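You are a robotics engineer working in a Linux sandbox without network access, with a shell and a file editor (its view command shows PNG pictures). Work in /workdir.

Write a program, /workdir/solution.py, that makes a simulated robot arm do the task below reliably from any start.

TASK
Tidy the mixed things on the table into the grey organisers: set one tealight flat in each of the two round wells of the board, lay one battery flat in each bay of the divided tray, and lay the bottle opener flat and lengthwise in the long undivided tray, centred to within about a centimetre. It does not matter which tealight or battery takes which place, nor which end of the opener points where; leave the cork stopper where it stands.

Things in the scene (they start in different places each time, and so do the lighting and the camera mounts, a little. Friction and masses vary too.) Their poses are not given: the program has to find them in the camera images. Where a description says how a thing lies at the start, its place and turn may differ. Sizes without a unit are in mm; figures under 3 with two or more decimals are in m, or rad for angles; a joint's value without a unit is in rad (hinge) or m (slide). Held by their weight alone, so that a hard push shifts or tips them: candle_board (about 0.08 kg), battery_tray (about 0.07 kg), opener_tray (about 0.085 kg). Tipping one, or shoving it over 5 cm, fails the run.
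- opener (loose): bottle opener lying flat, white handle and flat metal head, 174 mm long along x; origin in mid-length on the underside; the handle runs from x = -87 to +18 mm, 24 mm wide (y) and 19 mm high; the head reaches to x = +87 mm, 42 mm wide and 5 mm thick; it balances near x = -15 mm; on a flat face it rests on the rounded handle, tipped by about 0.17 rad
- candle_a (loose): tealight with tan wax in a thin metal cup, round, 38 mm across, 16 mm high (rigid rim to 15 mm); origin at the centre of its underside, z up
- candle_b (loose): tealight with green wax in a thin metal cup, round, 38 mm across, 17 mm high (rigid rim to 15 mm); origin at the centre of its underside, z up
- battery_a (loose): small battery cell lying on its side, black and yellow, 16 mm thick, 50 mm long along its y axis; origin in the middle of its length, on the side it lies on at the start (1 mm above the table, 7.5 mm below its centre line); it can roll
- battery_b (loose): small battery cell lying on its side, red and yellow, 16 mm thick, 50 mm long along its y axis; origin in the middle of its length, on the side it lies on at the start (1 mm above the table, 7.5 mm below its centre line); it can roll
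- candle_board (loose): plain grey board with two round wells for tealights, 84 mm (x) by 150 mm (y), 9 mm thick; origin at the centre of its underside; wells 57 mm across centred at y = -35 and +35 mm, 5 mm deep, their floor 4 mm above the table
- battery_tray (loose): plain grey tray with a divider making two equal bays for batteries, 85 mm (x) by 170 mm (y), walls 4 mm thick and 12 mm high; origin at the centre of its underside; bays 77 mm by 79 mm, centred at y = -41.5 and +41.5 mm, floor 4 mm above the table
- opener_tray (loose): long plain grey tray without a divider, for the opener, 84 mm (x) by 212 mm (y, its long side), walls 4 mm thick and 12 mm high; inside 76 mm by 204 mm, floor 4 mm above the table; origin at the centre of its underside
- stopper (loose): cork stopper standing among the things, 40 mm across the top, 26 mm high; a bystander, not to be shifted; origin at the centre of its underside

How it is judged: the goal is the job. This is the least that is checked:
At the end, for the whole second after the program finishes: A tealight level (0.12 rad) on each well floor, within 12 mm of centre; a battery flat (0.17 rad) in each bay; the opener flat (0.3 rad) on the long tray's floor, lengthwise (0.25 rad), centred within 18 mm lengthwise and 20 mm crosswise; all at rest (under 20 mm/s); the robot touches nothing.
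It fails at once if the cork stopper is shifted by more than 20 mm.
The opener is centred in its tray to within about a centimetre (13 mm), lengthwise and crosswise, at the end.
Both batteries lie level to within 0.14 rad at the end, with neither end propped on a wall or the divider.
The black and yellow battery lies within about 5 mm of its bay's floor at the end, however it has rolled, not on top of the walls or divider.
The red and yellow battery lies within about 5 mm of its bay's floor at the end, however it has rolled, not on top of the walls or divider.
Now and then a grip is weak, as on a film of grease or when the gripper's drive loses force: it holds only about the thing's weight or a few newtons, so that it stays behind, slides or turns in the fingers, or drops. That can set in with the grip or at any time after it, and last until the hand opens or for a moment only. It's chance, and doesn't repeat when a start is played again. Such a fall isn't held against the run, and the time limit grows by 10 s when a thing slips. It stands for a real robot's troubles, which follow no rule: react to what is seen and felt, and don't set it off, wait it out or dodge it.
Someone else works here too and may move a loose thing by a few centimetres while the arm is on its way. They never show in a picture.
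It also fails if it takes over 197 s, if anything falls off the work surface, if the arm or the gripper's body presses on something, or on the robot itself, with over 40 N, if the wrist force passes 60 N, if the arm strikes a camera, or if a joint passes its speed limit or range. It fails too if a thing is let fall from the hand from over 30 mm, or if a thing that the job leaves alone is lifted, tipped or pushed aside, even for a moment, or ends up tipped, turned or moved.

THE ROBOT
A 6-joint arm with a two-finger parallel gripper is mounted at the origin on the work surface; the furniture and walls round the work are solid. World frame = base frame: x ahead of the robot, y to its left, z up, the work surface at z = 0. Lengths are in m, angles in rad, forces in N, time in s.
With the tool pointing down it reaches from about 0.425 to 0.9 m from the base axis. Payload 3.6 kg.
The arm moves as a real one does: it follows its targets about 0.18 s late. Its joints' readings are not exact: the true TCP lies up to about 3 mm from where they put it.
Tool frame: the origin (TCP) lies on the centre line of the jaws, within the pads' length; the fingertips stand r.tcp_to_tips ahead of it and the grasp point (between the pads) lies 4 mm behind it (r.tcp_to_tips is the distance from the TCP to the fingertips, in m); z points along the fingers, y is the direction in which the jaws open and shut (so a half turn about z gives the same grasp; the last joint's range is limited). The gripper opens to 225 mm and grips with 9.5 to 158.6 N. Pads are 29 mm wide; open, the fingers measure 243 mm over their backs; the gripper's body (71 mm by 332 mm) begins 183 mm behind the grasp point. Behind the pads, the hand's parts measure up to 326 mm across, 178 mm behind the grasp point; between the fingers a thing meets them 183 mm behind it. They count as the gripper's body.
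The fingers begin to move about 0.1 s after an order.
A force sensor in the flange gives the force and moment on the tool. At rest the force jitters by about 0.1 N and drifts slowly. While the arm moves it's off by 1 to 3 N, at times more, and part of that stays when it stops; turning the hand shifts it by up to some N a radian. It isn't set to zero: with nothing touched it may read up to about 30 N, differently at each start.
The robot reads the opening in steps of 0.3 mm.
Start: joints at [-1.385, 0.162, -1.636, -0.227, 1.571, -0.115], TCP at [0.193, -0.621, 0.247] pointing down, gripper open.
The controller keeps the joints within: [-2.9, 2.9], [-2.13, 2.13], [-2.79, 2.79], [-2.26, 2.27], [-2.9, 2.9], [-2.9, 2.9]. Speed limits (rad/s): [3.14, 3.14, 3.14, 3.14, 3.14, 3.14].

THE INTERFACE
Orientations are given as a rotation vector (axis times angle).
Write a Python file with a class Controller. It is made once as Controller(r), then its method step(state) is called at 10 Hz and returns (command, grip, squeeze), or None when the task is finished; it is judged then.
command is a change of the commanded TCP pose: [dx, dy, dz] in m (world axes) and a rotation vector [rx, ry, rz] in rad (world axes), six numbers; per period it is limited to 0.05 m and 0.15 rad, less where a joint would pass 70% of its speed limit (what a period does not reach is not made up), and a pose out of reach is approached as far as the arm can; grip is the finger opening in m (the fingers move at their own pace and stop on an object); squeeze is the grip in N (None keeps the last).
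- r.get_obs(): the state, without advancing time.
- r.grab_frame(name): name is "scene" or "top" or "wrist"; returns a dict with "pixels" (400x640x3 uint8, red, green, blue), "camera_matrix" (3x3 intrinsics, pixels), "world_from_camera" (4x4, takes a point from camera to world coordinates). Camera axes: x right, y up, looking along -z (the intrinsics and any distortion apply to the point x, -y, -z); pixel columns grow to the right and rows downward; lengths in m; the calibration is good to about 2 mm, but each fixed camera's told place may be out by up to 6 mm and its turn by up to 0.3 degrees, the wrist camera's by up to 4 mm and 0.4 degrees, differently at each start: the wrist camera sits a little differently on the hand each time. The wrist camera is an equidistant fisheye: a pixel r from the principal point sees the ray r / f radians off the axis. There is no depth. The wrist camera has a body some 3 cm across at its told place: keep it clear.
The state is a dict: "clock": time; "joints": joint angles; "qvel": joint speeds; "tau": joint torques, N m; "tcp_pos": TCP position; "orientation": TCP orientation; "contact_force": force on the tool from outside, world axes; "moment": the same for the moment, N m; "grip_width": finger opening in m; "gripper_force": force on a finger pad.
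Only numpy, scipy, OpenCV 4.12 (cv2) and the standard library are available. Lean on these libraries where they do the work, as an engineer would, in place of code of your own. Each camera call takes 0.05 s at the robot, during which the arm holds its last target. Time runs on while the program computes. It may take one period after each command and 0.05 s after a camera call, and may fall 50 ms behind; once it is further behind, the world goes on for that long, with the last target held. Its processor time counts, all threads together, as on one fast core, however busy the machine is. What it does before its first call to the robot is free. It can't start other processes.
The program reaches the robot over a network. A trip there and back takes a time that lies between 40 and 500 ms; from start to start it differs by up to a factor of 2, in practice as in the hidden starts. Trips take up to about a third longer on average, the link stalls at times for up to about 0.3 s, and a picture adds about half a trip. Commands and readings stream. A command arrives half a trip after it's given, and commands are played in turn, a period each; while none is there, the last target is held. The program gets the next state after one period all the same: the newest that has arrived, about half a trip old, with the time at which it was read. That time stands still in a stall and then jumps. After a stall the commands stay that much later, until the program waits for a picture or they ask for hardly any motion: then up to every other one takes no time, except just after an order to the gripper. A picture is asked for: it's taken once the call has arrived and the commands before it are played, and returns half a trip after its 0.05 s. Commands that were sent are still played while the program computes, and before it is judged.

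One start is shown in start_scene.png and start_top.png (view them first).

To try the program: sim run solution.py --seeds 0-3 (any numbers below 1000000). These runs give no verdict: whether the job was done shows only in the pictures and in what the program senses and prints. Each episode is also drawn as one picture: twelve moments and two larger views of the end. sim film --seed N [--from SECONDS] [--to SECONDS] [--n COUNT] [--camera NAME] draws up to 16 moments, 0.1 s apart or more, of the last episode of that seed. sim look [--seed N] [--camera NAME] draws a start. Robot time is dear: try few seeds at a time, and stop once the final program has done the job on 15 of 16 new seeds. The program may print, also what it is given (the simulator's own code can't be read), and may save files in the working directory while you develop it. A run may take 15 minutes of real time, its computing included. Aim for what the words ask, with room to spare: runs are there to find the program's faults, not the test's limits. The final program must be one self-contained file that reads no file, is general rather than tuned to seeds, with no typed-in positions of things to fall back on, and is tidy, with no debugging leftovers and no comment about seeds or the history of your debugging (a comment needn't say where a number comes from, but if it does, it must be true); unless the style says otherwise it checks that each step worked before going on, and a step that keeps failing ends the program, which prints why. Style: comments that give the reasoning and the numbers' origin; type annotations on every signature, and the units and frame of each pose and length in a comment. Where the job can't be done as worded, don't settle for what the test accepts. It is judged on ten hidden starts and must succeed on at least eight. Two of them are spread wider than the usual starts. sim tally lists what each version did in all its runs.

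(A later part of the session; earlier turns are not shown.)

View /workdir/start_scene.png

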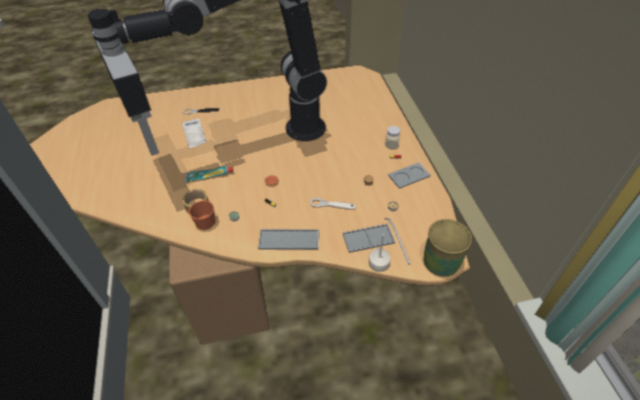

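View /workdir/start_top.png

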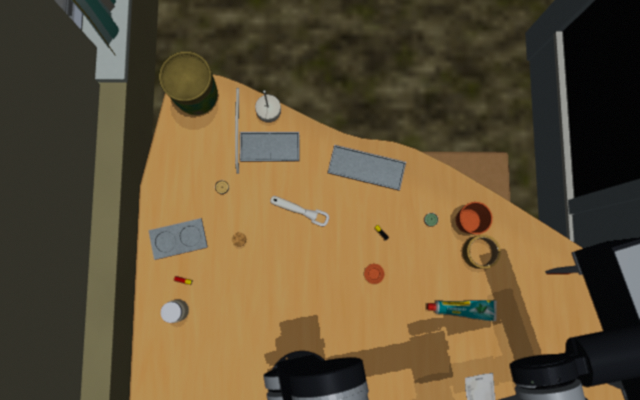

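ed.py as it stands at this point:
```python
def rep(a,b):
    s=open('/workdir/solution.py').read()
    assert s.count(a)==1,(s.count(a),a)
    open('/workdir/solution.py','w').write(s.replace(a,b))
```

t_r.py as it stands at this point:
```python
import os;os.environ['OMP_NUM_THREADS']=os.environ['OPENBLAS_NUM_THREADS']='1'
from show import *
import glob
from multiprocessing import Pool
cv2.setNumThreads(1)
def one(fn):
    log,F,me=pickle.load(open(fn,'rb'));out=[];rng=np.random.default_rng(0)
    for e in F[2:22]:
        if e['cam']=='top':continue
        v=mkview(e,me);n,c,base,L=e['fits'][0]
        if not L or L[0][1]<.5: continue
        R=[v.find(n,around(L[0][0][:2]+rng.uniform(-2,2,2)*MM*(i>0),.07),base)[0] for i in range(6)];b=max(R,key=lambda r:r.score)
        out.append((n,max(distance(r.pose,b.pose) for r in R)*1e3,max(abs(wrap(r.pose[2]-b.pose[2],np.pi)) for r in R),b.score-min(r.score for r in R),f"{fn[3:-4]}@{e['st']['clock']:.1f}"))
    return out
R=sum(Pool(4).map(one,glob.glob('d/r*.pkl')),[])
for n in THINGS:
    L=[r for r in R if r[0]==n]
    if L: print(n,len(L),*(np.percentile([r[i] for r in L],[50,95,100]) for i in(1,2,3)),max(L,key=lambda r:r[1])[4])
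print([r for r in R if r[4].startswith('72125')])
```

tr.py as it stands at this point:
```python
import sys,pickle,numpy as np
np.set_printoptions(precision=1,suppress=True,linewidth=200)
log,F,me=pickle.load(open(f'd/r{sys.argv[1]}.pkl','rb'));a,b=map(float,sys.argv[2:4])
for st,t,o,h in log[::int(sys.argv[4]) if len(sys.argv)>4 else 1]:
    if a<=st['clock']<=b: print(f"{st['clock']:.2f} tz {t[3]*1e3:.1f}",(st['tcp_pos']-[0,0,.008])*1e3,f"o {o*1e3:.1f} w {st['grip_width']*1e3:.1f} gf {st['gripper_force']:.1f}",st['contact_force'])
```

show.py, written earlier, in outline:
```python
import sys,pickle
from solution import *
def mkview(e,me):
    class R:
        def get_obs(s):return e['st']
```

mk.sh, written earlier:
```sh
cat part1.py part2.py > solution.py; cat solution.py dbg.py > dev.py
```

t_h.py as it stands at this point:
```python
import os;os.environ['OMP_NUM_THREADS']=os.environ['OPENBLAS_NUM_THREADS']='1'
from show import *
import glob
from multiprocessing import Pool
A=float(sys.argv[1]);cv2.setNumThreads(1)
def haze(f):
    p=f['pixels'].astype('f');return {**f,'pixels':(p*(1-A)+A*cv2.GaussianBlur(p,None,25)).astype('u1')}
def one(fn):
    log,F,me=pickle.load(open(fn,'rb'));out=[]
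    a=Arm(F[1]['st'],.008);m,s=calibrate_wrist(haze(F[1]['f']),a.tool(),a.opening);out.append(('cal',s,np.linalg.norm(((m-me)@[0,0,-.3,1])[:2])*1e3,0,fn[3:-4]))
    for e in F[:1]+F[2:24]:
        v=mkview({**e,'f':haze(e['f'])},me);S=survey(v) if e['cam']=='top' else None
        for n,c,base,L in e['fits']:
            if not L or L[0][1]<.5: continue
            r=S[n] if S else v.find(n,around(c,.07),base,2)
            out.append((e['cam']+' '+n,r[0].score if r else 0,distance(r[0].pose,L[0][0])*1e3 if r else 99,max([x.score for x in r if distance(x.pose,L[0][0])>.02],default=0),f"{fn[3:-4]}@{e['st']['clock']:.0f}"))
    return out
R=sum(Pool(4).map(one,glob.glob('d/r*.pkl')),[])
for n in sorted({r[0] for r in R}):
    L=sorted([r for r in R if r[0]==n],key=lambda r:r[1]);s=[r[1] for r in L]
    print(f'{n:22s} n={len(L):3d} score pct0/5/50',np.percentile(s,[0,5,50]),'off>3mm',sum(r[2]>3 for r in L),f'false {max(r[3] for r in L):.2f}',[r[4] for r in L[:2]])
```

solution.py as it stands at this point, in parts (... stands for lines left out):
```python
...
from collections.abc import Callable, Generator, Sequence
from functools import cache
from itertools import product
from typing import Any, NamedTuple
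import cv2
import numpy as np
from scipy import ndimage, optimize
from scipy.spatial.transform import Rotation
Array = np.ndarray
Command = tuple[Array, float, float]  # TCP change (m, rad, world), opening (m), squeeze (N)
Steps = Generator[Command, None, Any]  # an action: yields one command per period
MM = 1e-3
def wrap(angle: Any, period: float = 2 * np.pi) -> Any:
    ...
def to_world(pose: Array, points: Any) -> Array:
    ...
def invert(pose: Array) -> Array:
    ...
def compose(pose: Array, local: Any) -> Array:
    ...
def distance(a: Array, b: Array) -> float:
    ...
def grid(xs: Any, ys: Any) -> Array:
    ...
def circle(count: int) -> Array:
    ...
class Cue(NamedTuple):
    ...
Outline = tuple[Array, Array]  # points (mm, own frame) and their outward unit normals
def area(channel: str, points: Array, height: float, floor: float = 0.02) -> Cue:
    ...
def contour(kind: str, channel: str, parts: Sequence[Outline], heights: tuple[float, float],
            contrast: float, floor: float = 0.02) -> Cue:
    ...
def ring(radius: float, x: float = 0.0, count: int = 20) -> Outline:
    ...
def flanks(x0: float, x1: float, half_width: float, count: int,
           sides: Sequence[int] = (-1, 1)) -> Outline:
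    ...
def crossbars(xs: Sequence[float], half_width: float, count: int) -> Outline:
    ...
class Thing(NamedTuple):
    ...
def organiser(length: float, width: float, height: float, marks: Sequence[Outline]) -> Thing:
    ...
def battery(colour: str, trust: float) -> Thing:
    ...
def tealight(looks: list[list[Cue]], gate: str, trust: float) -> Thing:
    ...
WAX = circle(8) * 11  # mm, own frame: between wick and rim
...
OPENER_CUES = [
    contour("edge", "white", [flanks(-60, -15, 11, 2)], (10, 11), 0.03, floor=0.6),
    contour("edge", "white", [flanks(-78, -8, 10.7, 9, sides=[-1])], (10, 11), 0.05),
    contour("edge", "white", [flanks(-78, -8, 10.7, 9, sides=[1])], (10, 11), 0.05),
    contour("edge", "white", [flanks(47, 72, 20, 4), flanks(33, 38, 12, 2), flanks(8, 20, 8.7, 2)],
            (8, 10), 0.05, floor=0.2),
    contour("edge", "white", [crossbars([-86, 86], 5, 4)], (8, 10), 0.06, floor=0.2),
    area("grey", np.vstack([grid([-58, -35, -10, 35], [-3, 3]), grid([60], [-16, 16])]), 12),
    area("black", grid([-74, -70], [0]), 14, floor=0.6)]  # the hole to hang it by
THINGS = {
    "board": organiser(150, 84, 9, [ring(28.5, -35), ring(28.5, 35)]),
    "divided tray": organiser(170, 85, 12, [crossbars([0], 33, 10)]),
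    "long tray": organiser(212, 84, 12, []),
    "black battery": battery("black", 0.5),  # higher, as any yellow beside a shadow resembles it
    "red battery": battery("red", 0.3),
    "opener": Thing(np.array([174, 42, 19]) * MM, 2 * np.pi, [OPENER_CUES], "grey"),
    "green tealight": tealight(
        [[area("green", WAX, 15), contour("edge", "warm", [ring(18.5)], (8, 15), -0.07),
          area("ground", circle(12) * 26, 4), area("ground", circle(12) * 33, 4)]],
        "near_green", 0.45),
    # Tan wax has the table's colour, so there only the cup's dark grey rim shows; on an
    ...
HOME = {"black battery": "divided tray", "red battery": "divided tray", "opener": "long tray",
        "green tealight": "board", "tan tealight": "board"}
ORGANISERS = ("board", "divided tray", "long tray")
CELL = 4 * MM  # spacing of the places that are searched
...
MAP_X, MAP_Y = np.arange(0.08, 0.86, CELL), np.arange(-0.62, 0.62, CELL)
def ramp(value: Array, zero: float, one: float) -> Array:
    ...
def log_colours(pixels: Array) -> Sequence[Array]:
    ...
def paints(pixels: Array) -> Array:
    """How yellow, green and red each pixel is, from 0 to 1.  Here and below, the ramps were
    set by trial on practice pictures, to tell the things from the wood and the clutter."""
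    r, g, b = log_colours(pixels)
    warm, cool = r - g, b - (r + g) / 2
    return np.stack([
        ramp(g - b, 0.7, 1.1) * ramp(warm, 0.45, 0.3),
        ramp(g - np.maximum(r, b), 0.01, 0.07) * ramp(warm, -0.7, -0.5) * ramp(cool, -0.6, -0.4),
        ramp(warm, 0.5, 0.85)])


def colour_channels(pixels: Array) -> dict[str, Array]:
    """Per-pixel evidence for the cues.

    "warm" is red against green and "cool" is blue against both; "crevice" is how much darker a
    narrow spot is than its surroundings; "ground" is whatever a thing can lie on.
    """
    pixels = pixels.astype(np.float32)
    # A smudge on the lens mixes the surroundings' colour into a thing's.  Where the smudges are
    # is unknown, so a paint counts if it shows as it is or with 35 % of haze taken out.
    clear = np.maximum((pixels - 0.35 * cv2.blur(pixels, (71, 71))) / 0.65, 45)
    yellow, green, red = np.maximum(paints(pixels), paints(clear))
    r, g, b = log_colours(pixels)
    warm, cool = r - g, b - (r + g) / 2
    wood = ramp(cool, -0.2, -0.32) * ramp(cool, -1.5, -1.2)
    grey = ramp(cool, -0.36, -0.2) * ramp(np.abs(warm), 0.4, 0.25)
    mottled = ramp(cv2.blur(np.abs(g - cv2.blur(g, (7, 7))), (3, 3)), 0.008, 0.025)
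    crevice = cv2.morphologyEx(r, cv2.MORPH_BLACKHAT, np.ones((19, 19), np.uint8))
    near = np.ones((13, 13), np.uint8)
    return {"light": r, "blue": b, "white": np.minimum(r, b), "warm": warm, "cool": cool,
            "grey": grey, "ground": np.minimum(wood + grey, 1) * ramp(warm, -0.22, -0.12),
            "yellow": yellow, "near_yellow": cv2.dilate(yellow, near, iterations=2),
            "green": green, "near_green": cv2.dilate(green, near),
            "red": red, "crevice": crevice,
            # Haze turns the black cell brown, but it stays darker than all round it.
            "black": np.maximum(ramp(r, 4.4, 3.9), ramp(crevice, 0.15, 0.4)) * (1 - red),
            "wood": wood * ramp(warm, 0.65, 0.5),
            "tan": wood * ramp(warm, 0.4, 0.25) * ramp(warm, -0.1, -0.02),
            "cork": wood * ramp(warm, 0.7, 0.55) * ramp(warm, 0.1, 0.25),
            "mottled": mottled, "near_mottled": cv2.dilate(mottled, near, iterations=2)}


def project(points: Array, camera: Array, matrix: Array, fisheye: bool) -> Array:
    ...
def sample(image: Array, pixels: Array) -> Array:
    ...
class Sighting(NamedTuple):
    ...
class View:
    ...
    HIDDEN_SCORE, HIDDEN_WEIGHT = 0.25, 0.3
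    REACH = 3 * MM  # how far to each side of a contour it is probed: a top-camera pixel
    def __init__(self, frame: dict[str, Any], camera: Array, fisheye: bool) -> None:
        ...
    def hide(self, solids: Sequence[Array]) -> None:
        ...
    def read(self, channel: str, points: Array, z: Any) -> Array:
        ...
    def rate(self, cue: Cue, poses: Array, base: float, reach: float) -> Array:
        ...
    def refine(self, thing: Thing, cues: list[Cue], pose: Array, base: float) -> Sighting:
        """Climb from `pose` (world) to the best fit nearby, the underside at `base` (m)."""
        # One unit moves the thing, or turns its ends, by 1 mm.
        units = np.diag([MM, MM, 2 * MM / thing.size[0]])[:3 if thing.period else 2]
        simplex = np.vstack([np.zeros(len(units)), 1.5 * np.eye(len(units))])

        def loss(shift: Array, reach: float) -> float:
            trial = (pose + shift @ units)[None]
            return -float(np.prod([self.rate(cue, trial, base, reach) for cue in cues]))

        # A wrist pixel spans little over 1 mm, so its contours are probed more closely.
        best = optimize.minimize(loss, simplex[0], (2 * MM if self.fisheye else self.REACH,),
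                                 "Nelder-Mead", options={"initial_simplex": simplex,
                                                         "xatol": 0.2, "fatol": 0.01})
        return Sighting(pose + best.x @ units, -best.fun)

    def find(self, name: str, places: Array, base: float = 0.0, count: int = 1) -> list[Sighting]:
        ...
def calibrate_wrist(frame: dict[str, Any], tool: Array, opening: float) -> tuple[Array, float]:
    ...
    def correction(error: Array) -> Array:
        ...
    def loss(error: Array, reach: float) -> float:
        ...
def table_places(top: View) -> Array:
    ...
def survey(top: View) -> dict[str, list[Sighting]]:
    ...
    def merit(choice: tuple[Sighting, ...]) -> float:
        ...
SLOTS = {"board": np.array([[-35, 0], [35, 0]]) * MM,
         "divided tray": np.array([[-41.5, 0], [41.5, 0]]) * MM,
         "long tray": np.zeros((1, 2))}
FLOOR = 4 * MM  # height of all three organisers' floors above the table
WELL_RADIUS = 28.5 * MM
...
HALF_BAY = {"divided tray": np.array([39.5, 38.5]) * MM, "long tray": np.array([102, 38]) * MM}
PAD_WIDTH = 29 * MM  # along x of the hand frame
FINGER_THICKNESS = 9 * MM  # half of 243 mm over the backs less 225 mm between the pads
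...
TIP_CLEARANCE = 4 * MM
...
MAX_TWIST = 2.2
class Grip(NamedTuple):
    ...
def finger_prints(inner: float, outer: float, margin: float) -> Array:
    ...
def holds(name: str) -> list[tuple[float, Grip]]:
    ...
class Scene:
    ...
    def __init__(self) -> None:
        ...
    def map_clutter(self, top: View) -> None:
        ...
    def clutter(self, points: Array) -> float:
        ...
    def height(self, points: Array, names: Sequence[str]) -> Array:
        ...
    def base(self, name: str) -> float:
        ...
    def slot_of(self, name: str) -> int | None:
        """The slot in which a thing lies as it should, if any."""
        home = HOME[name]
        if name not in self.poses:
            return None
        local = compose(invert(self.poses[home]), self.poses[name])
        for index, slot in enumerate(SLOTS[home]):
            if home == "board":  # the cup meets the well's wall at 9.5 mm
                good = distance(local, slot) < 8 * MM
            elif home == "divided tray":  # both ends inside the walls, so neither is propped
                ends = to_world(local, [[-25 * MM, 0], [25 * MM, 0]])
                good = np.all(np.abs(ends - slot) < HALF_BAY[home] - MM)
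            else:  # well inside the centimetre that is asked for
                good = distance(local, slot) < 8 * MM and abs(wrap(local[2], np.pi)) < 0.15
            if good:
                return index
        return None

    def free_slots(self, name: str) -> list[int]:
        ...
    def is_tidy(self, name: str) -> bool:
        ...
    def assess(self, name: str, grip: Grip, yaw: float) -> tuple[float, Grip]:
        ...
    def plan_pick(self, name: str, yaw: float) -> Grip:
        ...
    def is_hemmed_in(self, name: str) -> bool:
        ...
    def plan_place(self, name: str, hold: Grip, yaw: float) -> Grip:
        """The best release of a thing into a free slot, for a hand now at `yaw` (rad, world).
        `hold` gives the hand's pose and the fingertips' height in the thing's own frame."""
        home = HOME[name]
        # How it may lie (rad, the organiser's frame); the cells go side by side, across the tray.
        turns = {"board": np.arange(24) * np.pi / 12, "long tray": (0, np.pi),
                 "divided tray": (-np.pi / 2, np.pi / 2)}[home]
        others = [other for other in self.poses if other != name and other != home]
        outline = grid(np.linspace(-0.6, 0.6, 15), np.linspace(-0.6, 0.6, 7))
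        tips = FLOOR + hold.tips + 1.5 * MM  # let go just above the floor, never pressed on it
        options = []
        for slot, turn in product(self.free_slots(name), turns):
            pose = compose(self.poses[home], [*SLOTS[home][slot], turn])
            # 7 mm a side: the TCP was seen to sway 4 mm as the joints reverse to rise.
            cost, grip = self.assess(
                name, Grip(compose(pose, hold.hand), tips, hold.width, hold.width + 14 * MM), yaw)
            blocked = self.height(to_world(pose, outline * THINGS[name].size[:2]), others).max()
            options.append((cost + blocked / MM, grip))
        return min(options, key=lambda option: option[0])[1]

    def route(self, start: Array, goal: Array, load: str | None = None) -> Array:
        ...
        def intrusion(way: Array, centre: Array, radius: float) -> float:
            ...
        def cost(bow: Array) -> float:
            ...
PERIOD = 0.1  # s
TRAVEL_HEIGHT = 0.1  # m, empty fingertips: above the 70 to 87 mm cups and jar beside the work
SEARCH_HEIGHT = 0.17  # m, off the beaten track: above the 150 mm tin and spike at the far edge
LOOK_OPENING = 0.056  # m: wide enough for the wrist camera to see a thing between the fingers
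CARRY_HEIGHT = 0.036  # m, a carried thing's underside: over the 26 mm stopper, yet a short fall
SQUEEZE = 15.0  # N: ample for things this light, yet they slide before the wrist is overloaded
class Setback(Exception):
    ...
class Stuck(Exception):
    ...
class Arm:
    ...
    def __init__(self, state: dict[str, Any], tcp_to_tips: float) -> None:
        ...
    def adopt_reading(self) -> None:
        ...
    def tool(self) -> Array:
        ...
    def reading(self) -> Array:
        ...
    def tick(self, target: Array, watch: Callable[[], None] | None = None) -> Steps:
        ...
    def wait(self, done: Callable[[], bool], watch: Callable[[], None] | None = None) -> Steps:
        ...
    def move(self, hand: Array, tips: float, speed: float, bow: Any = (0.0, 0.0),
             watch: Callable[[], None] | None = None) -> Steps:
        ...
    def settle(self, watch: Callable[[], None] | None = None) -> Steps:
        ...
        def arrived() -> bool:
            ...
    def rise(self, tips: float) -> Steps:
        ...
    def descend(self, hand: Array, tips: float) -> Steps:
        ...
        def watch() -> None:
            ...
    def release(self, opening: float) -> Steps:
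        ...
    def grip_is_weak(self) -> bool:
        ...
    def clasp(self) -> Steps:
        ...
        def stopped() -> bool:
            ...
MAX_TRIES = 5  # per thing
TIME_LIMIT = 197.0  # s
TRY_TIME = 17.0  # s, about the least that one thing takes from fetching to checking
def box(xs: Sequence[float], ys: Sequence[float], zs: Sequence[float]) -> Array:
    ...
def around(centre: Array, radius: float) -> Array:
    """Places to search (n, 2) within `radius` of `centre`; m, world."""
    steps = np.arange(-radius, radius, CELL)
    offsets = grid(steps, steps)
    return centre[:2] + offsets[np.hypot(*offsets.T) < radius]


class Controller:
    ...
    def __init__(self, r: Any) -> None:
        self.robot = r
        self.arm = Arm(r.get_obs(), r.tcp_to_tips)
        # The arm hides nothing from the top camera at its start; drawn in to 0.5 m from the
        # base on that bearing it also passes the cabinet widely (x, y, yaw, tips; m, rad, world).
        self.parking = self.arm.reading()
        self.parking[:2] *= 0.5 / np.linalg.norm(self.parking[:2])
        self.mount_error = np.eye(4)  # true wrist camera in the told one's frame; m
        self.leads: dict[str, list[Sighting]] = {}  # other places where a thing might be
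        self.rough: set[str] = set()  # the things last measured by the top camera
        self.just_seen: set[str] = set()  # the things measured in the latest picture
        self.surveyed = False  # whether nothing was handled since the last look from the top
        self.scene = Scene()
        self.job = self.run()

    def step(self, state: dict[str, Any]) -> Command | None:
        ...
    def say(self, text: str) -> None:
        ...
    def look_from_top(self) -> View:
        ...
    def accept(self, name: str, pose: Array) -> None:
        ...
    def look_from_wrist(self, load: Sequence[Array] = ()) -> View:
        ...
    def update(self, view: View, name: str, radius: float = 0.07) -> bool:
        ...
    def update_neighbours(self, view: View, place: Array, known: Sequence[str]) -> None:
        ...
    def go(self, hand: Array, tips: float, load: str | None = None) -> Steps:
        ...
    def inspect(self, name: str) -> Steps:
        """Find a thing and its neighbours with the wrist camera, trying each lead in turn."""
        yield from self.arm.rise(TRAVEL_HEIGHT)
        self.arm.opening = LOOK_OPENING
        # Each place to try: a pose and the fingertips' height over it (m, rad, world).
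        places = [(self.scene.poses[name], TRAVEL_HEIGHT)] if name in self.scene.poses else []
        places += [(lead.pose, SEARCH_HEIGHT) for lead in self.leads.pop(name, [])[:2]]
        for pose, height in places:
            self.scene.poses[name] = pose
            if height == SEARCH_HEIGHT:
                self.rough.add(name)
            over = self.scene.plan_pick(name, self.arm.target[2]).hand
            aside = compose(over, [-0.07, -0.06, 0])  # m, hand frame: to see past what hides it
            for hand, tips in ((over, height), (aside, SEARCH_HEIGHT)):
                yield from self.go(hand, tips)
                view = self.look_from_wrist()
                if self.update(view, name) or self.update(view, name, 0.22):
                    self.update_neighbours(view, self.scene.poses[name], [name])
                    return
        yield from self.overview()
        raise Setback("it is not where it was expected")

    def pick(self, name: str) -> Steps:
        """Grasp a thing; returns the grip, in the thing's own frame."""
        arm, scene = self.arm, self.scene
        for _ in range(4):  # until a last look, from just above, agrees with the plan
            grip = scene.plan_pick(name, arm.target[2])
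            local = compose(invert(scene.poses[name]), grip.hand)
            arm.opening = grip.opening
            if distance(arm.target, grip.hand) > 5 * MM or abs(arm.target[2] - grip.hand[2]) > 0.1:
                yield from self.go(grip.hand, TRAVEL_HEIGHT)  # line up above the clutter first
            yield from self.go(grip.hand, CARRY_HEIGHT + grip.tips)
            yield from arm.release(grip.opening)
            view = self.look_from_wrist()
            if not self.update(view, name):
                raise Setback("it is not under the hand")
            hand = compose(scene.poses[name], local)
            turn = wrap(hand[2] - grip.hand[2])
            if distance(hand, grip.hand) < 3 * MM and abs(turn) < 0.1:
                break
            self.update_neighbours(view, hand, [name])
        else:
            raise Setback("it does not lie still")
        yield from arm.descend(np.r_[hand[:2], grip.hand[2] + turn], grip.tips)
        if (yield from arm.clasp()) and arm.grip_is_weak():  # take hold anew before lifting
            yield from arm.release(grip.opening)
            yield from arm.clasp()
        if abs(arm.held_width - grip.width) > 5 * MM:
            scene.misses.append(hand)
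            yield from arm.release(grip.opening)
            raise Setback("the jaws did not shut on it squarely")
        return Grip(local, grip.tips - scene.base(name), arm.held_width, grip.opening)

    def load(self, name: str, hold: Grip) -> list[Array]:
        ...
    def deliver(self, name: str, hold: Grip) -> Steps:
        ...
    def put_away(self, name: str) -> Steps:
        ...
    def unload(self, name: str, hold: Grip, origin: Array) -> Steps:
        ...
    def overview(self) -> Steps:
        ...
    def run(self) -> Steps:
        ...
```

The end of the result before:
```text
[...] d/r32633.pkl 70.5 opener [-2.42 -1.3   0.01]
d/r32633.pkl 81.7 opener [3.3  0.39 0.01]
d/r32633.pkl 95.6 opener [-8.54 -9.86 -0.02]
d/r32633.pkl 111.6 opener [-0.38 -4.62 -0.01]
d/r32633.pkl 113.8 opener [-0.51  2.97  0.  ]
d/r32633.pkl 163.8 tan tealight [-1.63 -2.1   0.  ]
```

```bash
cd /workdir; python3 - <<'E'
from ed import rep
def between(a,b):
    s=open('solution.py').read();i=s.index(a);return s[i:s.index(b,i)]
rep("1.5 * np.eye(len(units))","np.eye(len(units))")
rep(between("        # A wrist pixel spans","    def find("),'''        # A wrist pixel spans little over 1 mm, so its sharp contours are first caught with a
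        # wide probe and then pinned down with a close one.
        shift = simplex[0]
        for reach in (4 * MM, 2 * MM) if self.fisheye else (self.REACH,):
            best = optimize.minimize(loss, shift, (reach,), "Nelder-Mead", options={
                "initial_simplex": shift + simplex * 0.6 * reach / MM, "xatol": 0.2, "fatol": 0.01})
            shift = best.x
        return Sighting(pose + shift @ units, -best.fun)

''')
rep("np.arange(-radius, radius, CELL)","CELL * np.arange(-(radius // CELL), radius / CELL)")
rep('''        # How it may lie (rad, the organiser's frame); the cells go side by side, across the tray.
''','''        # How it may lie; rad, the organiser's frame.
''')
rep('''"divided tray": (-np.pi / 2, np.pi / 2)}''','''"divided tray": np.arange(4) * np.pi / 2}''')
rep('''            options.append((cost + blocked''','''            if home == "divided tray":
                # The cells go side by side across the tray, unless one would then point at clutter
                # within 80 mm: that may be the thin arch, which would hide it from the checks.
                ahead = to_world(pose, [[-0.08, 0], [0.08, 0]])
                cost += abs(np.cos(turn)) + 20 * self.clutter(ahead)
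            options.append((cost + blocked''')
E
python3 t_r.py
```

```text
board 17 [0.11 0.4  0.63] [0.   0.01 0.01] [0.   0.   0.01] 85804@70.8
divided tray 28 [0.2  2.11 2.23] [0.   0.01 0.02] [0.   0.03 0.07] 94706@39.9
long tray 13 [0.34 1.14 1.36] [0.   0.02 0.02] [0.   0.02 0.03] 85804@54.7
black battery 61 [0.12 0.47 1.78] [0.01 0.03 0.05] [0.   0.01 0.05] 31424@24.2
red battery 65 [0.13 0.6  2.12] [0.01 0.02 0.04] [0.   0.01 0.03] 85526@30.1
opener 53 [0.17 1.3  2.54] [0.   0.02 0.02] [0.   0.02 0.04] 94706@7.6
green tealight 46 [0.11 0.4  1.92] [0. 0. 0.] [0.   0.   0.02] 6636@75.8
tan tealight 24 [0.11 0.15 0.17] [0. 0. 0.] [0. 0. 0.] 82153@91.5
[('black battery', 0.08901338104567327, np.float64(0.005176066138587343), np.float64(0.00011189167698233415), '72125@9.4'), ('black battery', 0.2049295523536532, np.float64(0.0071301911389825), np.float64(0.0004907287160554885), '72125@11.3'), ('divided tray', 0.20332777122616782, np.float64(0.003189053117094165), np.float64(0.0033458112766947545), '72125@20.7'), ('black battery', 0.11948224205514615, np.float64(0.00664929843629225), np.float64(0.00019088978568715387), '72125@26.7'), ('red battery', 0.1048992059543707, np.float64(0.0036653516259965713), np.float64(0.0003498206039269647), '72125@30.1'), ('red battery', 0.4407706029431027, np.float64(0.011046743644964607), np.float64(0.0031917883952459203), '72125@32.1'), ('divided tray', 0.12663888924366123, np.float64(0.0007438273477584634), np.float64(0.0003960184536413447), '72125@41.7'), ('red battery', 0.10179768599749292, np.float64(0.003832886495981569), np.float64(0.00019064153234160663), '72125@48.0')]
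```

```bash
cd /workdir; awk 'length>100{print FNR}' solution.py; md5sum solution.py; sim run solution.py --seeds 204,300,301,302,303,304 | grep -v -e ': in place' -e printed -e drawn
```

```text
1bd081ea8202d6d1167f1da4b7703e49  solution.py
seed 204: ran (123.53 s, 9.97 s of it while the program computed)
  peaks (forces smoothed over 0.04 s; joint_speed as a share of its limit): {'wrist_N': 8.16, 'joint_speed': 0.38}
     44.9 s  red battery: the arm did not reach its target
    118.5 s  done: all five things are in their places
seed 300: ran (114.62 s, 10.03 s of it while the program computed)
  peaks (forces smoothed over 0.04 s; joint_speed as a share of its limit): {'wrist_N': 3.27, 'joint_speed': 0.33}; upsets: ['candle_a was moved 15 mm at 73.3 s']
     47.9 s  opener: it slipped in the fingers
     51.8 s  opener: it is not in its place yet
    109.7 s  done: all five things are in their places
seed 301: ran (141.65 s, 8.43 s of it while the program computed)
  peaks (forces smoothed over 0.04 s; joint_speed as a share of its limit): {'wrist_N': 4.1, 'joint_speed': 0.47}; upsets: ['candle_a was moved 23 mm at 6.6 s']
     12.8 s  black battery: it is not under the hand
     16.6 s  black battery: it is not under the hand
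     22.1 s  red battery: it is not under the hand
     26.3 s  red battery: it is not under the hand
     56.8 s  green tealight: it is not under the hand
     66.2 s  green tealight: it is not under the hand
    108.6 s  red battery: it is not under the hand
    112.8 s  red battery: it is not under the hand
    124.2 s  green tealight: it is not under the hand
    133.6 s  green tealight: it is not under the hand
    140.1 s  red battery: it is not under the hand
    140.1 s  giving up: 5 tries at the red battery have failed
seed 302: ran (109.76 s, 9.85 s of it while the program computed)
  peaks (forces smoothed over 0.04 s; joint_speed as a share of its limit): {'wrist_N': 10.2, 'joint_speed': 0.28}; upsets: ['candle_a was moved 35 mm at 6.3 s']
     42.4 s  red battery: the hand met something on its way down
    104.8 s  done: all five things are in their places
seed 303: ran (107.87 s, 9.93 s of it while the program computed)
  peaks (forces smoothed over 0.04 s; joint_speed as a share of its limit): {'wrist_N': 3.36, 'joint_speed': 0.39}
    102.8 s  done: all five things are in their places
seed 304: ran (117.03 s, 8.94 s of it while the program computed)
  peaks (forces smoothed over 0.04 s; joint_speed as a share of its limit): {'wrist_N': 3.44, 'joint_speed': 0.49}
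    112.5 s  done: all five things are in their places
6 run
```

```bash
cd /workdir; sim film --seed 302 --from 40.5 --to 43 --n 4 --camera wrist | cut -d' ' -f2 | xargs -I{} cp {} m0.png; sh mk.sh; cat dev.py - > deve.py <<'E'
_E=Controller
class Controller(_E):
    def say(s,t):
        super().say(t); s.end=t.startswith('red')
    def step(s,st): return None if getattr(s,'end',0) else super().step(st)
E
sim run deve.py --seeds 301,204,302 | tee o.txt| grep -v drawn; set -- $(grep ' log ' o.txt | awk '{print $2}'); python3 show.py $1@3-24 $2@37-48 $3@34-46| cut -c1-300; python3 tr.py $2 41 45 3; echo; python3 tr.py $3 40.5 43 2
```

View /workdir/m.png

```text
seed 301: ran (24.05 s, 4.36 s of it while the program computed)
  peaks (forces smoothed over 0.04 s; joint_speed as a share of its limit): {'wrist_N': 4.09, 'joint_speed': 0.34}; upsets: ['candle_a was moved 23 mm at 6.1 s']
  printed:
     12.5 s  black battery: it is not under the hand
    log 99343
     16.7 s  black battery: it is not under the hand
     22.3 s  red battery: it is not under the hand
seed 204: ran (47.29 s, 4.32 s of it while the program computed)
  peaks (forces smoothed over 0.04 s; joint_speed as a share of its limit): {'wrist_N': 3.42, 'joint_speed': 0.38}
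  printed:
     26.3 s  black battery: in place [ 1.3 -2.1]-0.00 w16.3 z4.0 o34 [ 0. -0.]
    log 42963
     45.4 s  red battery: in place [ 4.6 -0.4]+0.01 w16.3 z4.0 o34 [ 0. -0.]
seed 302: ran (47.03 s, 4.35 s of it while the program computed)
  peaks (forces smoothed over 0.04 s; joint_speed as a share of its limit): {'wrist_N': 3.46, 'joint_speed': 0.27}; upsets: ['candle_a was moved 35 mm at 5.6 s']
  printed:
     24.8 s  black battery: in place [ 0.  -0.5]-0.01 w16.3 z4.0 o34 [0. 0.]
    log 15955
     45.1 s  red battery: in place [ 0.1 -2. ]-0.02 w16.3 z4.0 o34 [ 0. -0.]
3 run
8.8 black battery 0.52 648.7,167.7,2.61 [1.   0.74 0.7  1.  ]; long tray 0.16 549.4,328.0,1.65 [0.65 0.38 0.62]; 
12.0 black battery 0.28 649.1,168.1,2.59 [0.95 0.4  0.73 1.  ]; 
13.9 black battery 0.55 649.2,167.6,2.61 [1.   0.79 0.7  1.  ]; long tray 0.17 543.5,327.1,1.71 [0.65 0.38 0.6 ]; 
16.2 black battery 0.26 648.8,168.5,2.57 [0.97 0.4  0.67 1.  ]; 
19.6 red battery 0.35 444.6,257.1,1.84 [1.   0.48 0.72 1.  ]; long tray 0.52 555.1,331.2,1.60 [0.83 0.8  0.76]; 
21.9 red battery 0.12 423.7,271.5,0.12 [0.98 0.27 0.51 0.89]; 
38.8 divided tray 0.55 606.6,231.8,1.47 [0.93 0.9  0.71 0.93]; black battery 0.97 612.4,273.2,6.18 [1.   1.   0.97 1.  ]; 
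44.8 red battery 0.57 602.6,194.7,1.47 [1.   0.75 0.75 1.  ]; divided tray 0.62 606.2,231.5,1.46 [1.   0.91 0.89 0.78]; black battery 0.97 612.0,273.0,6.18 [1.   1.   0.97 1.  ]; 
38.2 divided tray 0.64 556.8,301.9,1.68 [1.   0.9  0.81 0.87]; black battery 0.96 561.9,257.8,3.25 [1.   1.   0.96 1.  ]; 
44.6 red battery 0.94 552.9,343.1,0.10 [1.   1.   0.94 1.  ]; divided tray 0.64 556.0,301.6,1.69 [1.   0.91 0.84 0.85]; black battery 0.94 562.2,257.5,3.25 [1.   1.   0.94 1.  ]; 
41.00 tz 20.2 [602.4 190.3  40.1] o 13.8 w 16.3 gf 15.0 [ 4.   0.9 -7. ]
41.30 tz 10.4 [605.5 190.8  33.3] o 13.8 w 16.3 gf 15.0 [ 3.3  0.6 -7. ]
41.58 tz 9.5 [603.  190.4  19.5] o 13.8 w 16.3 gf 15.0 [ 3.9  1.  -7.5]
41.88 tz 9.5 [602.4 190.3  11. ] o 13.8 w 16.3 gf 15.0 [ 3.6  0.6 -7.2]
42.15 tz 9.5 [602.5 190.3  10.2] o 30.3 w 16.3 gf 15.0 [ 3.7  0.7 -7.3]
42.41 tz 9.5 [602.4 190.3  10.1] o 30.3 w 17.2 gf 0.0 [ 3.3  0.6 -6.6]
42.77 tz 18.9 [602.4 190.3  10.1] o 30.3 w 30.2 gf 0.0 [ 3.5  1.1 -6.9]
43.05 tz 54.8 [602.4 190.3  10.1] o 30.3 w 30.5 gf 0.0 [ 3.5  0.6 -6.8]
43.31 tz 90.6 [598.  189.4  12. ] o 30.3 w 30.5 gf 0.0 [  2.3   1.  -10.4]
43.68 tz 100.0 [600.4 189.9  56.6] o 80.0 w 30.5 gf 0.0 [ 3.9  0.8 -8.2]
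44.00 tz 100.0 [601.1 190.   90.8] o 80.0 w 30.5 gf 0.0 [ 3.2  0.3 -6.3]
44.20 tz 100.0 [601.1 189.8  98.8] o 80.0 w 40.7 gf 0.0 [ 2.7  1.8 -7.4]
44.60 tz 100.0 [599.1 162.6 100.8] o 80.0 w 79.8 gf 0.0 [ 4.2  0.4 -6.8]

40.57 tz 29.3 [552.1 342.9  40.5] o 13.8 w 16.3 gf 15.0 [-9.4 16.6  4.3]
40.77 tz 20.2 [551.6 342.6  38.9] o 13.8 w 16.3 gf 15.0 [-8.7 16.6  4.9]
40.97 tz 12.7 [554.6 344.1  36.3] o 13.8 w 16.3 gf 15.0 [-8.2 16.4  6.4]
41.17 tz 9.5 [553.3 343.5  26.5] o 13.8 w 16.3 gf 15.0 [-9.3 16.8  5.6]
41.37 tz 9.5 [552.5 343.1  17.7] o 13.8 w 16.3 gf 15.0 [-9.2 17.   4.7]
41.56 tz 9.5 [552.2 342.9  12. ] o 13.8 w 16.3 gf 15.0 [-9.1 16.5  3.9]
41.74 tz 9.5 [552.1 342.9  10.3] o 30.3 w 16.3 gf 15.0 [-8.8 16.7  5.1]
41.94 tz 9.5 [552.1 342.9  10.1] o 30.3 w 16.3 gf 15.0 [-8.8 16.8  5. ]
42.17 tz 9.5 [552.2 342.7  10.1] o 30.3 w 20.2 gf 0.0 [-8.5 16.4  4.7]
42.37 tz 12.0 [552.3 342.7  10. ] o 30.3 w 30.2 gf 0.0 [-8.8 16.9  5. ]
42.58 tz 29.0 [552.3 342.7  10.1] o 30.3 w 30.5 gf 0.0 [-8.9 16.5  5. ]
42.76 tz 54.8 [552.3 342.7  10.1] o 30.3 w 30.5 gf 0.0 [-8.8 16.7  4.8]
42.97 tz 80.5 [548.2 340.8  11.8] o 30.3 w 30.5 gf 0.0 [-9.2 15.8  2.1]
```

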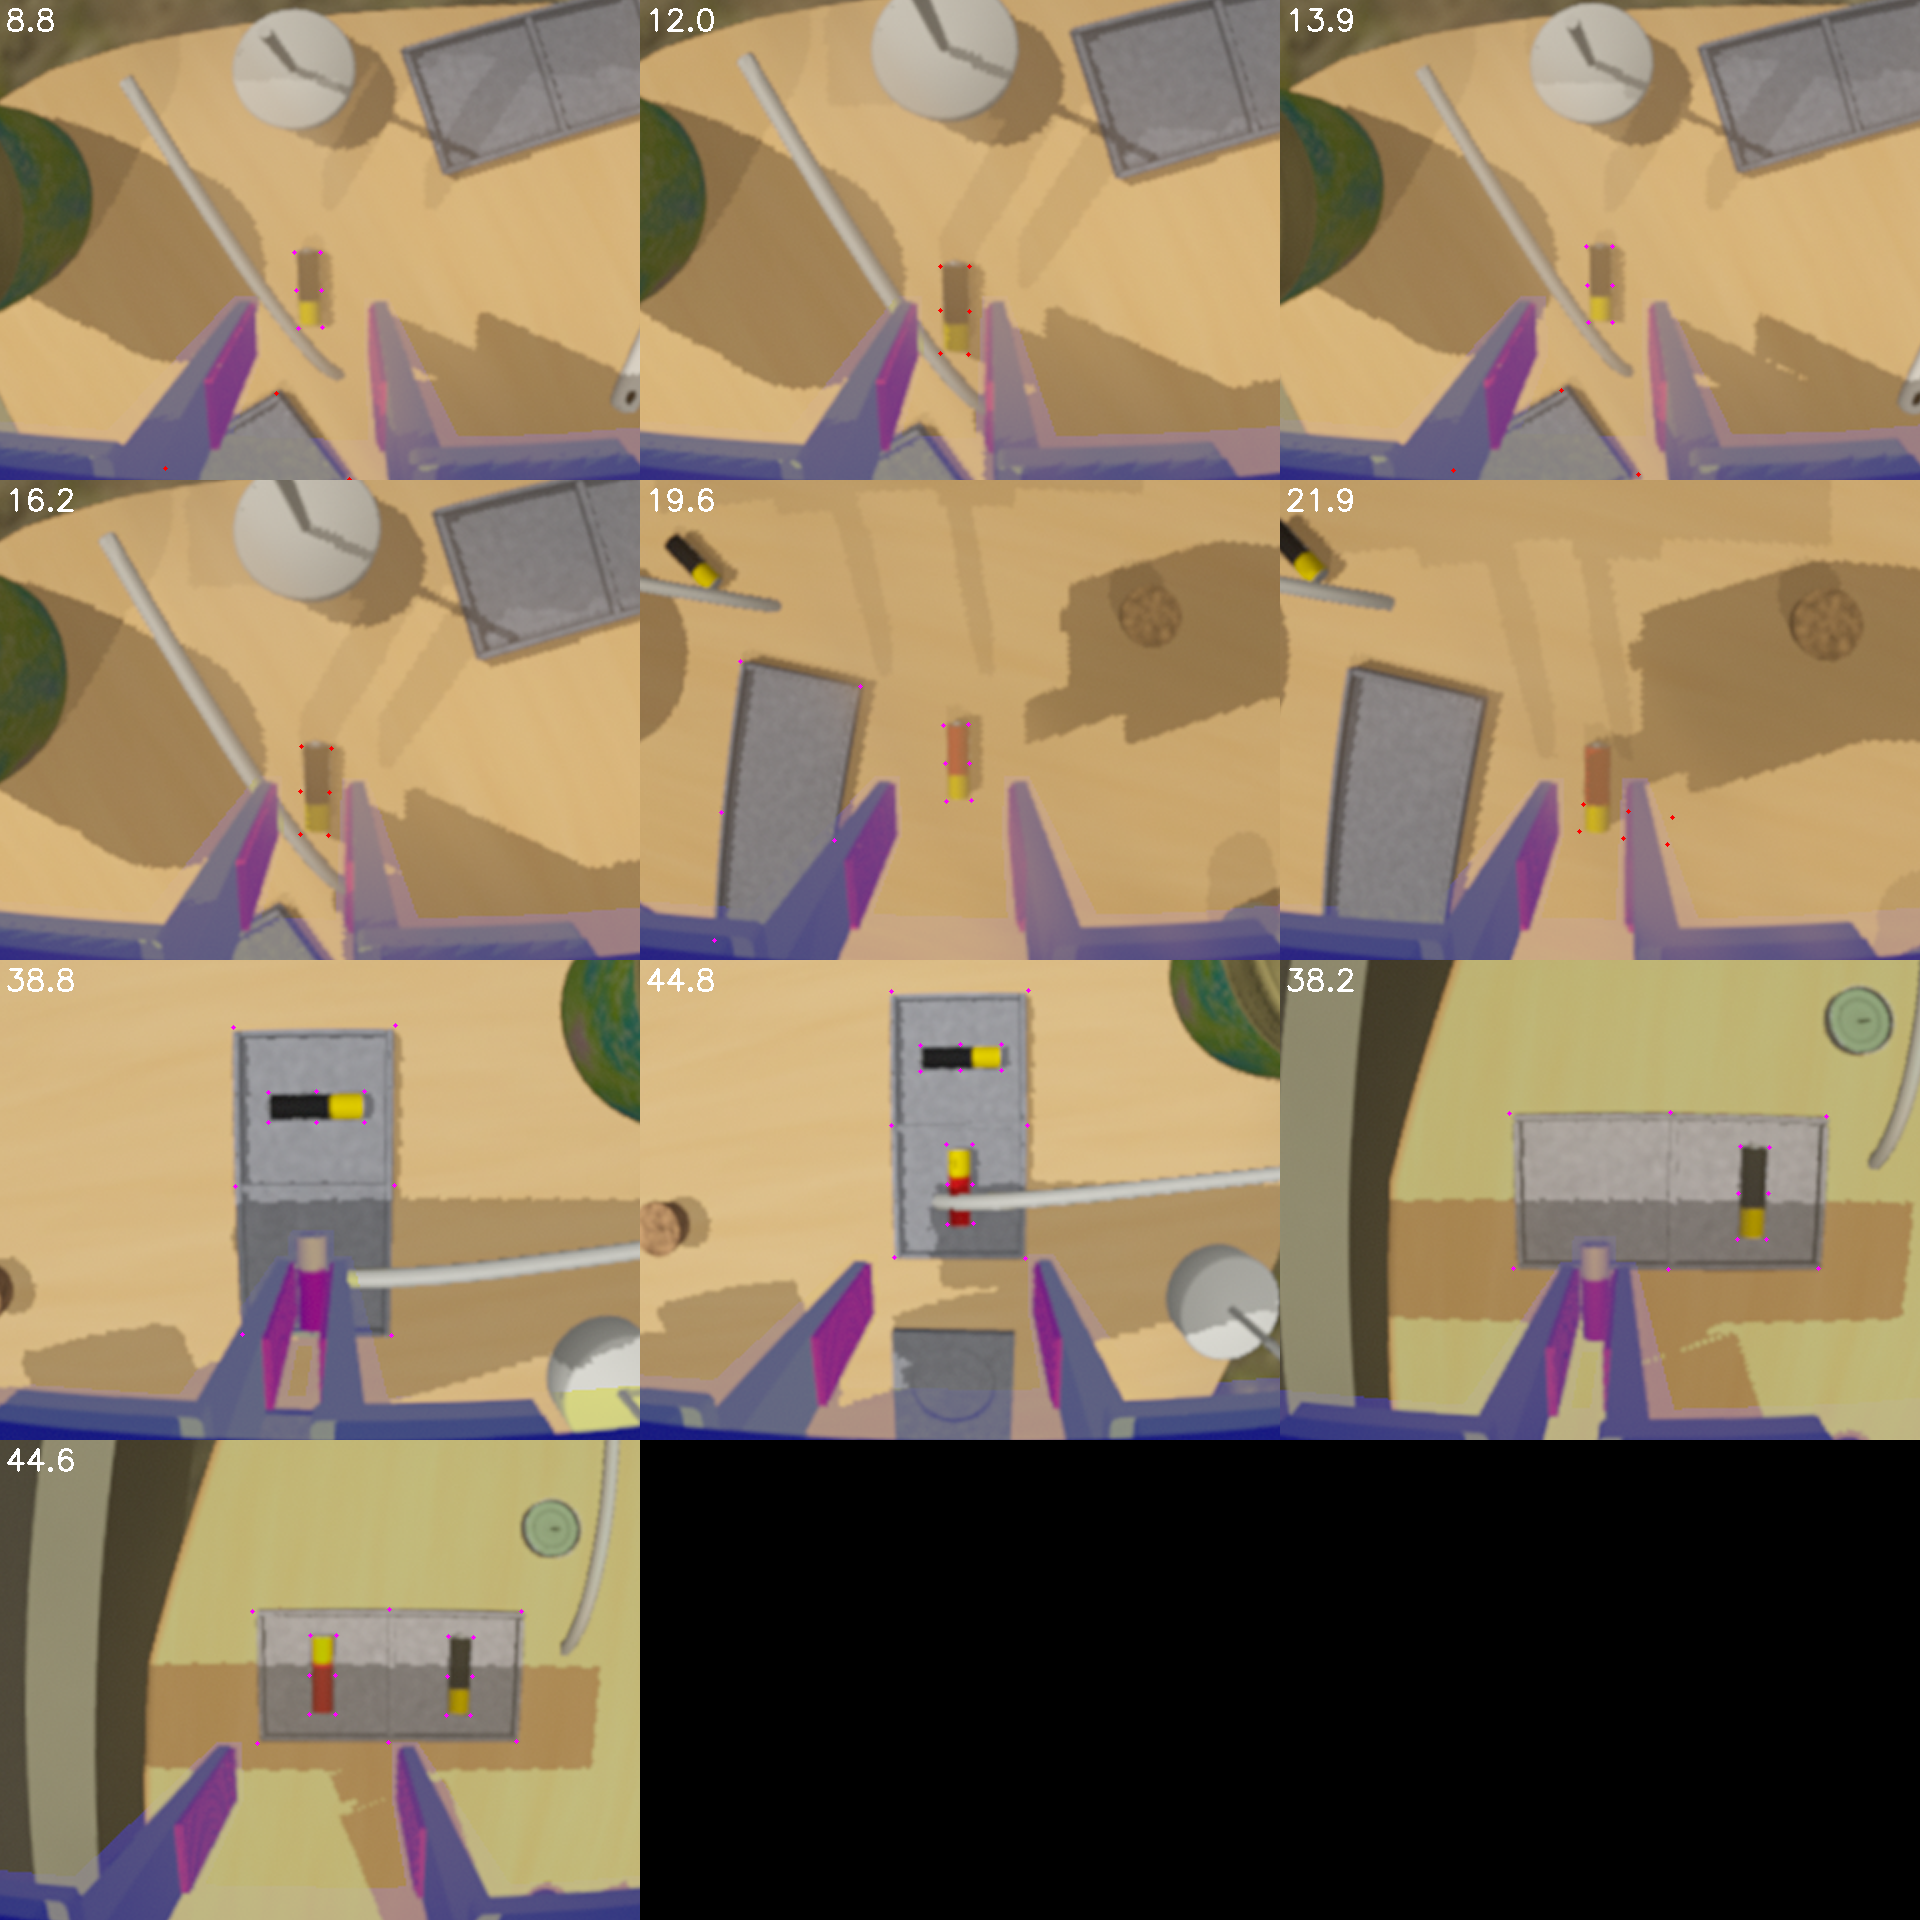

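```bash
cd /workdir; python3 - <<'E'
s=open('t_h.py').read()
s=s.replace("p=f['pixels'].astype('f');return {**f,'pixels':(p*(1-A)+A*cv2.GaussianBlur(p,None,25)).astype('u1')}","p=f['pixels'].astype('f')**2.2;y,x=np.mgrid[:400,:640];a=(A*np.exp(-(((x-310)/170)**2+((y-200)/100)**2)**2))[...,None];return {**f,'pixels':((p*(1-a)+a*cv2.GaussianBlur(p,None,25))**(1/2.2)).round().astype('u1')}")
s=s.replace("glob.glob('d/r*.pkl')","[f for f in glob.glob('d/r*.pkl') if not(A and f[3:8] in('99343','85909'))]")
open('t_h.py','w').write(s)
E
echo before; python3 t_h.py .35
python3 - <<'E'
from ed import rep
def between(a,b):
    s=open('solution.py').read();i=s.index(a);return s[i:s.index(b,i)]
rep(between("    # A smudge on the lens","    r, g, b = log_colours(pixels)\n    warm, cool = r - g, b - (r + g) / 2\n    wood"),'''    # Haze can only be bounded, not measured, so a paint counts if it shows with none, half or
    # nearly all of the possible haze taken out.
    yellow, green, red = np.max([paints(image) for image in (pixels, *dehaze(pixels))], 0)
''')
rep('''def colour_channels''','''def dehaze(pixels: Array) -> list[Array]:
    """The picture with half, and with nearly all, of its possible haze taken out.

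    A smudge on the lens mixes a share of the blurred surroundings into the light.  That share
    is at most what the darkest colour nearby is of its surroundings (the dark-channel prior).
    """
    light = cv2.pow(pixels, 2.2)  # undo the usual display gamma
    veil = cv2.blur(light, (71, 71)) + 1
    darkest = cv2.erode(np.minimum.reduce(cv2.split(light / veil)), np.ones((51, 51), np.uint8))
    share = cv2.blur(np.minimum(darkest, 0.5), (21, 21))[..., None]
    # Values are kept above 45 of 255, lest noise in the dark turn into strong colour.
    return [cv2.pow(np.maximum((light - part * share * veil) / (1 - part * share), 45 ** 2.2),
                    1 / 2.2) for part in (0.5, 0.9)]


def colour_channels''')
rep("ramp(crevice, 0.15, 0.4)","ramp(crevice, 0.1, 0.3)")
rep('''            if not self.update(view, name):
                raise Setback("it is not under the hand")
''','''            # Twice seen from higher up yet not from here, it is behind a smudge rather than gone.
            if not self.update(view, name) and name not in self.faint:
                self.faint.add(name)
                raise Setback("it is not to be seen under the hand")
''')
rep('''        self.just_seen: set''','''        self.faint: set[str] = set()  # the things that a last look before grasping has missed
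        self.just_seen: set''')
rep("[-0.07, -0.06, 0])  # m, hand frame: to see past what hides it","[-0.09, -0.06, 0])  # m, hand frame: past the arch or a smudge")
E
python3 show.py -r 99343@3-24 85909@8-12; echo after; python3 t_h.py .35; echo clear; python3 t_h.py 0; python3 -c "
from show import *;import time
cv2.setNumThreads(1);p=pickle.load(open('d/s0.pkl','rb'))[1]['top']['pixels'];t=time.process_time();colour_channels(p);print(time.process_time()-t)"
```

```text
before
cal                    n= 20 score pct0/5/50 [0.39 0.41 0.51] off>3mm 0 false 0.00 ['61539', '32633']
top black battery      n= 29 score pct0/5/50 [0.44 0.49 0.81] off>3mm 1 false 0.45 ['54452@109', '85804@100']
top board              n= 29 score pct0/5/50 [0.5  0.53 0.69] off>3mm 0 false 0.00 ['19434@105', '85804@100']
top divided tray       n= 29 score pct0/5/50 [0.38 0.41 0.63] off>3mm 1 false 0.00 ['54452@109', '85804@0']
top green tealight     n= 29 score pct0/5/50 [0.65 0.75 0.92] off>3mm 0 false 0.54 ['41334@0', '41334@110']
top long tray          n= 29 score pct0/5/50 [0.71 0.73 0.81] off>3mm 0 false 0.00 ['19434@105', '19434@0']
top opener             n= 28 score pct0/5/50 [0.68 0.78 0.91] off>3mm 0 false 0.24 ['85804@0', '85804@100']
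top red battery        n= 28 score pct0/5/50 [0.06 0.46 0.79] off>3mm 0 false 0.01 ['85804@0', '94706@0']
top stopper            n= 24 score pct0/5/50 [0.22 0.25 0.57] off>3mm 6 false 0.36 ['63326@0', '15955@0']
top tan tealight       n= 27 score pct0/5/50 [0.28 0.37 0.59] off>3mm 1 false 0.32 ['54452@109', '34656@68']
wrist black battery    n=108 score pct0/5/50 [0.02 0.24 0.62] off>3mm 1 false 0.08 ['34656@38', '85804@38']
wrist board            n= 67 score pct0/5/50 [0.48 0.51 0.61] off>3mm 0 false 0.00 ['34656@107', '19434@83']
wrist divided tray     n= 96 score pct0/5/50 [0.46 0.49 0.55] off>3mm 0 false 0.00 ['6636@42', '19434@27']
wrist green tealight   n= 75 score pct0/5/50 [0.44 0.49 0.79] off>3mm 0 false 0.00 ['41334@69', '41334@72']
wrist long tray        n= 57 score pct0/5/50 [0.43 0.49 0.73] off>3mm 0 false 0.00 ['19434@64', '85804@55']
wrist opener           n= 62 score pct0/5/50 [0.54 0.63 0.81] off>3mm 0 false 0.22 ['85804@49', '31424@45']
wrist red battery      n= 78 score pct0/5/50 [0.02 0.04 0.51] off>3mm 5 false 0.11 ['32633@26', '32633@41']
wrist stopper          n=  5 score pct0/5/50 [0.17 0.17 0.2 ] off>3mm 0 false 0.00 ['63326@52', '34656@47']
wrist tan tealight     n= 34 score pct0/5/50 [0.37 0.44 0.64] off>3mm 0 false 0.04 ['85804@26', '41334@30']
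8.8 black battery 0.69 648.9,167.8,2.59 [0.99 1.   0.69 1.  ]; long tray 0.17 544.6,326.5,1.69 [0.65 0.43 0.59]; 
12.0 black battery 0.41 649.9,167.5,2.58 [0.78 0.73 0.72 1.  ]; 
13.9 black battery 0.69 649.3,167.7,2.61 [1.   1.   0.69 1.  ]; long tray 0.16 552.4,329.7,1.62 [0.65 0.38 0.63]; 
16.2 black battery 0.37 648.7,168.6,2.59 [0.74 0.75 0.67 1.  ]; 
19.6 red battery 0.13 444.5,256.7,1.83 [1.   0.18 0.71 1.  ]; long tray 0.51 554.8,331.7,1.61 [0.83 0.8  0.77]; 
21.9 red battery 0.11 424.0,270.4,0.15 [0.94 0.27 0.49 0.89]; 
9.0 green tealight 0.92 592.1,292.0,0.00 [1.   0.92 1.   1.  ]; divided tray 0.35 488.4,322.5,1.43 [0.83 0.78 0.78 0.7 ]; 
11.0 green tealight 0.82 592.6,291.8,0.00 [1.   0.89 1.   0.93]; 
after
cal                    n= 20 score pct0/5/50 [0.39 0.41 0.51] off>3mm 0 false 0.00 ['61539', '32633']
top black battery      n= 29 score pct0/5/50 [0.53 0.58 0.82] off>3mm 0 false 0.47 ['85804@100', '54452@0']
top board              n= 29 score pct0/5/50 [0.5  0.53 0.69] off>3mm 0 false 0.00 ['19434@105', '85804@100']
top divided tray       n= 29 score pct0/5/50 [0.38 0.41 0.63] off>3mm 1 false 0.00 ['54452@109', '85804@0']
top green tealight     n= 29 score pct0/5/50 [0.72 0.76 0.92] off>3mm 0 false 0.64 ['41334@110', '41334@0']
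top long tray          n= 29 score pct0/5/50 [0.71 0.73 0.81] off>3mm 0 false 0.00 ['19434@105', '19434@0']
top opener             n= 28 score pct0/5/50 [0.81 0.83 0.95] off>3mm 0 false 0.27 ['85804@0', '85804@100']
top red battery        n= 28 score pct0/5/50 [0.06 0.56 0.8 ] off>3mm 0 false 0.01 ['85804@0', '85804@100']
top stopper            n= 24 score pct0/5/50 [0.22 0.25 0.57] off>3mm 6 false 0.36 ['63326@0', '15955@0']
top tan tealight       n= 27 score pct0/5/50 [0.28 0.37 0.59] off>3mm 1 false 0.32 ['54452@109', '34656@68']
wrist black battery    n=108 score pct0/5/50 [0.02 0.3  0.76] off>3mm 1 false 0.20 ['21671@55', '85804@38']
wrist board            n= 67 score pct0/5/50 [0.48 0.51 0.61] off>3mm 0 false 0.00 ['34656@107', '19434@83']
wrist divided tray     n= 96 score pct0/5/50 [0.46 0.49 0.55] off>3mm 0 false 0.00 ['6636@42', '19434@27']
wrist green tealight   n= 75 score pct0/5/50 [0.48 0.53 0.81] off>3mm 0 false 0.00 ['41334@105', '74242@37']
wrist long tray        n= 57 score pct0/5/50 [0.43 0.49 0.73] off>3mm 0 false 0.00 ['19434@64', '85804@55']
wrist opener           n= 62 score pct0/5/50 [0.54 0.64 0.81] off>3mm 0 false 0.22 ['31424@45', '32633@82']
wrist red battery      n= 78 score pct0/5/50 [0.02 0.05 0.7 ] off>3mm 5 false 0.11 ['32633@26', '32633@41']
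wrist stopper          n=  5 score pct0/5/50 [0.17 0.17 0.2 ] off>3mm 0 false 0.00 ['63326@52', '34656@47']
wrist tan tealight     n= 34 score pct0/5/50 [0.37 0.44 0.64] off>3mm 0 false 0.04 ['85804@26', '41334@30']
clear
cal                    n= 22 score pct0/5/50 [0.51 0.59 0.68] off>3mm 0 false 0.00 ['61539', '85909']
top black battery      n= 31 score pct0/5/50 [0.94 0.95 0.97] off>3mm 0 false 0.58 ['85804@100', '54452@0']
top board              n= 31 score pct0/5/50 [0.65 0.7  0.81] off>3mm 0 false 0.00 ['85804@100', '54452@109']
top divided tray       n= 31 score pct0/5/50 [0.61 0.63 0.83] off>3mm 0 false 0.00 ['85804@0', '85804@100']
top green tealight     n= 31 score pct0/5/50 [0.82 0.91 0.98] off>3mm 0 false 0.61 ['41334@0', '41334@110']
top long tray          n= 31 score pct0/5/50 [0.89 0.9  0.92] off>3mm 0 false 0.00 ['94706@0', '63326@0']
top opener             n= 30 score pct0/5/50 [0.92 0.93 0.98] off>3mm 0 false 0.37 ['85804@100', '41334@110']
top red battery        n= 30 score pct0/5/50 [0.87 0.95 0.97] off>3mm 0 false 0.00 ['85804@100', '11644@0']
top stopper            n= 25 score pct0/5/50 [0.51 0.6  0.76] off>3mm 0 false 0.38 ['99343@0', '15955@0']
top tan tealight       n= 28 score pct0/5/50 [0.52 0.54 0.76] off>3mm 0 false 0.25 ['34656@68', '85909@0']
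wrist black battery    n=110 score pct0/5/50 [0.69 0.92 0.96] off>3mm 0 false 0.42 ['99343@9', '99343@14']
wrist board            n= 67 score pct0/5/50 [0.56 0.57 0.71] off>3mm 0 false 0.00 ['63326@115', '85526@96']
wrist divided tray     n= 96 score pct0/5/50 [0.55 0.57 0.68] off>3mm 0 false 0.00 ['42963@39', '42963@29']
wrist green tealight   n= 76 score pct0/5/50 [0.5  0.63 0.9 ] off>3mm 0 false 0.00 ['74242@37', '41334@72']
wrist long tray        n= 58 score pct0/5/50 [0.51 0.55 0.78] off>3mm 0 false 0.00 ['99343@20', '11644@17']
wrist opener           n= 62 score pct0/5/50 [0.59 0.69 0.85] off>3mm 0 false 0.25 ['31424@45', '32633@96']
wrist red battery      n= 78 score pct0/5/50 [0.52 0.68 0.95] off>3mm 0 false 0.16 ['42963@45', '42963@33']
wrist stopper          n=  5 score pct0/5/50 [0.58 0.58 0.64] off>3mm 0 false 0.00 ['63326@55', '63326@52']
wrist tan tealight     n= 34 score pct0/5/50 [0.49 0.57 0.81] off>3mm 0 false 0.05 ['85804@26', '41334@30']
0.057554354999999946
```

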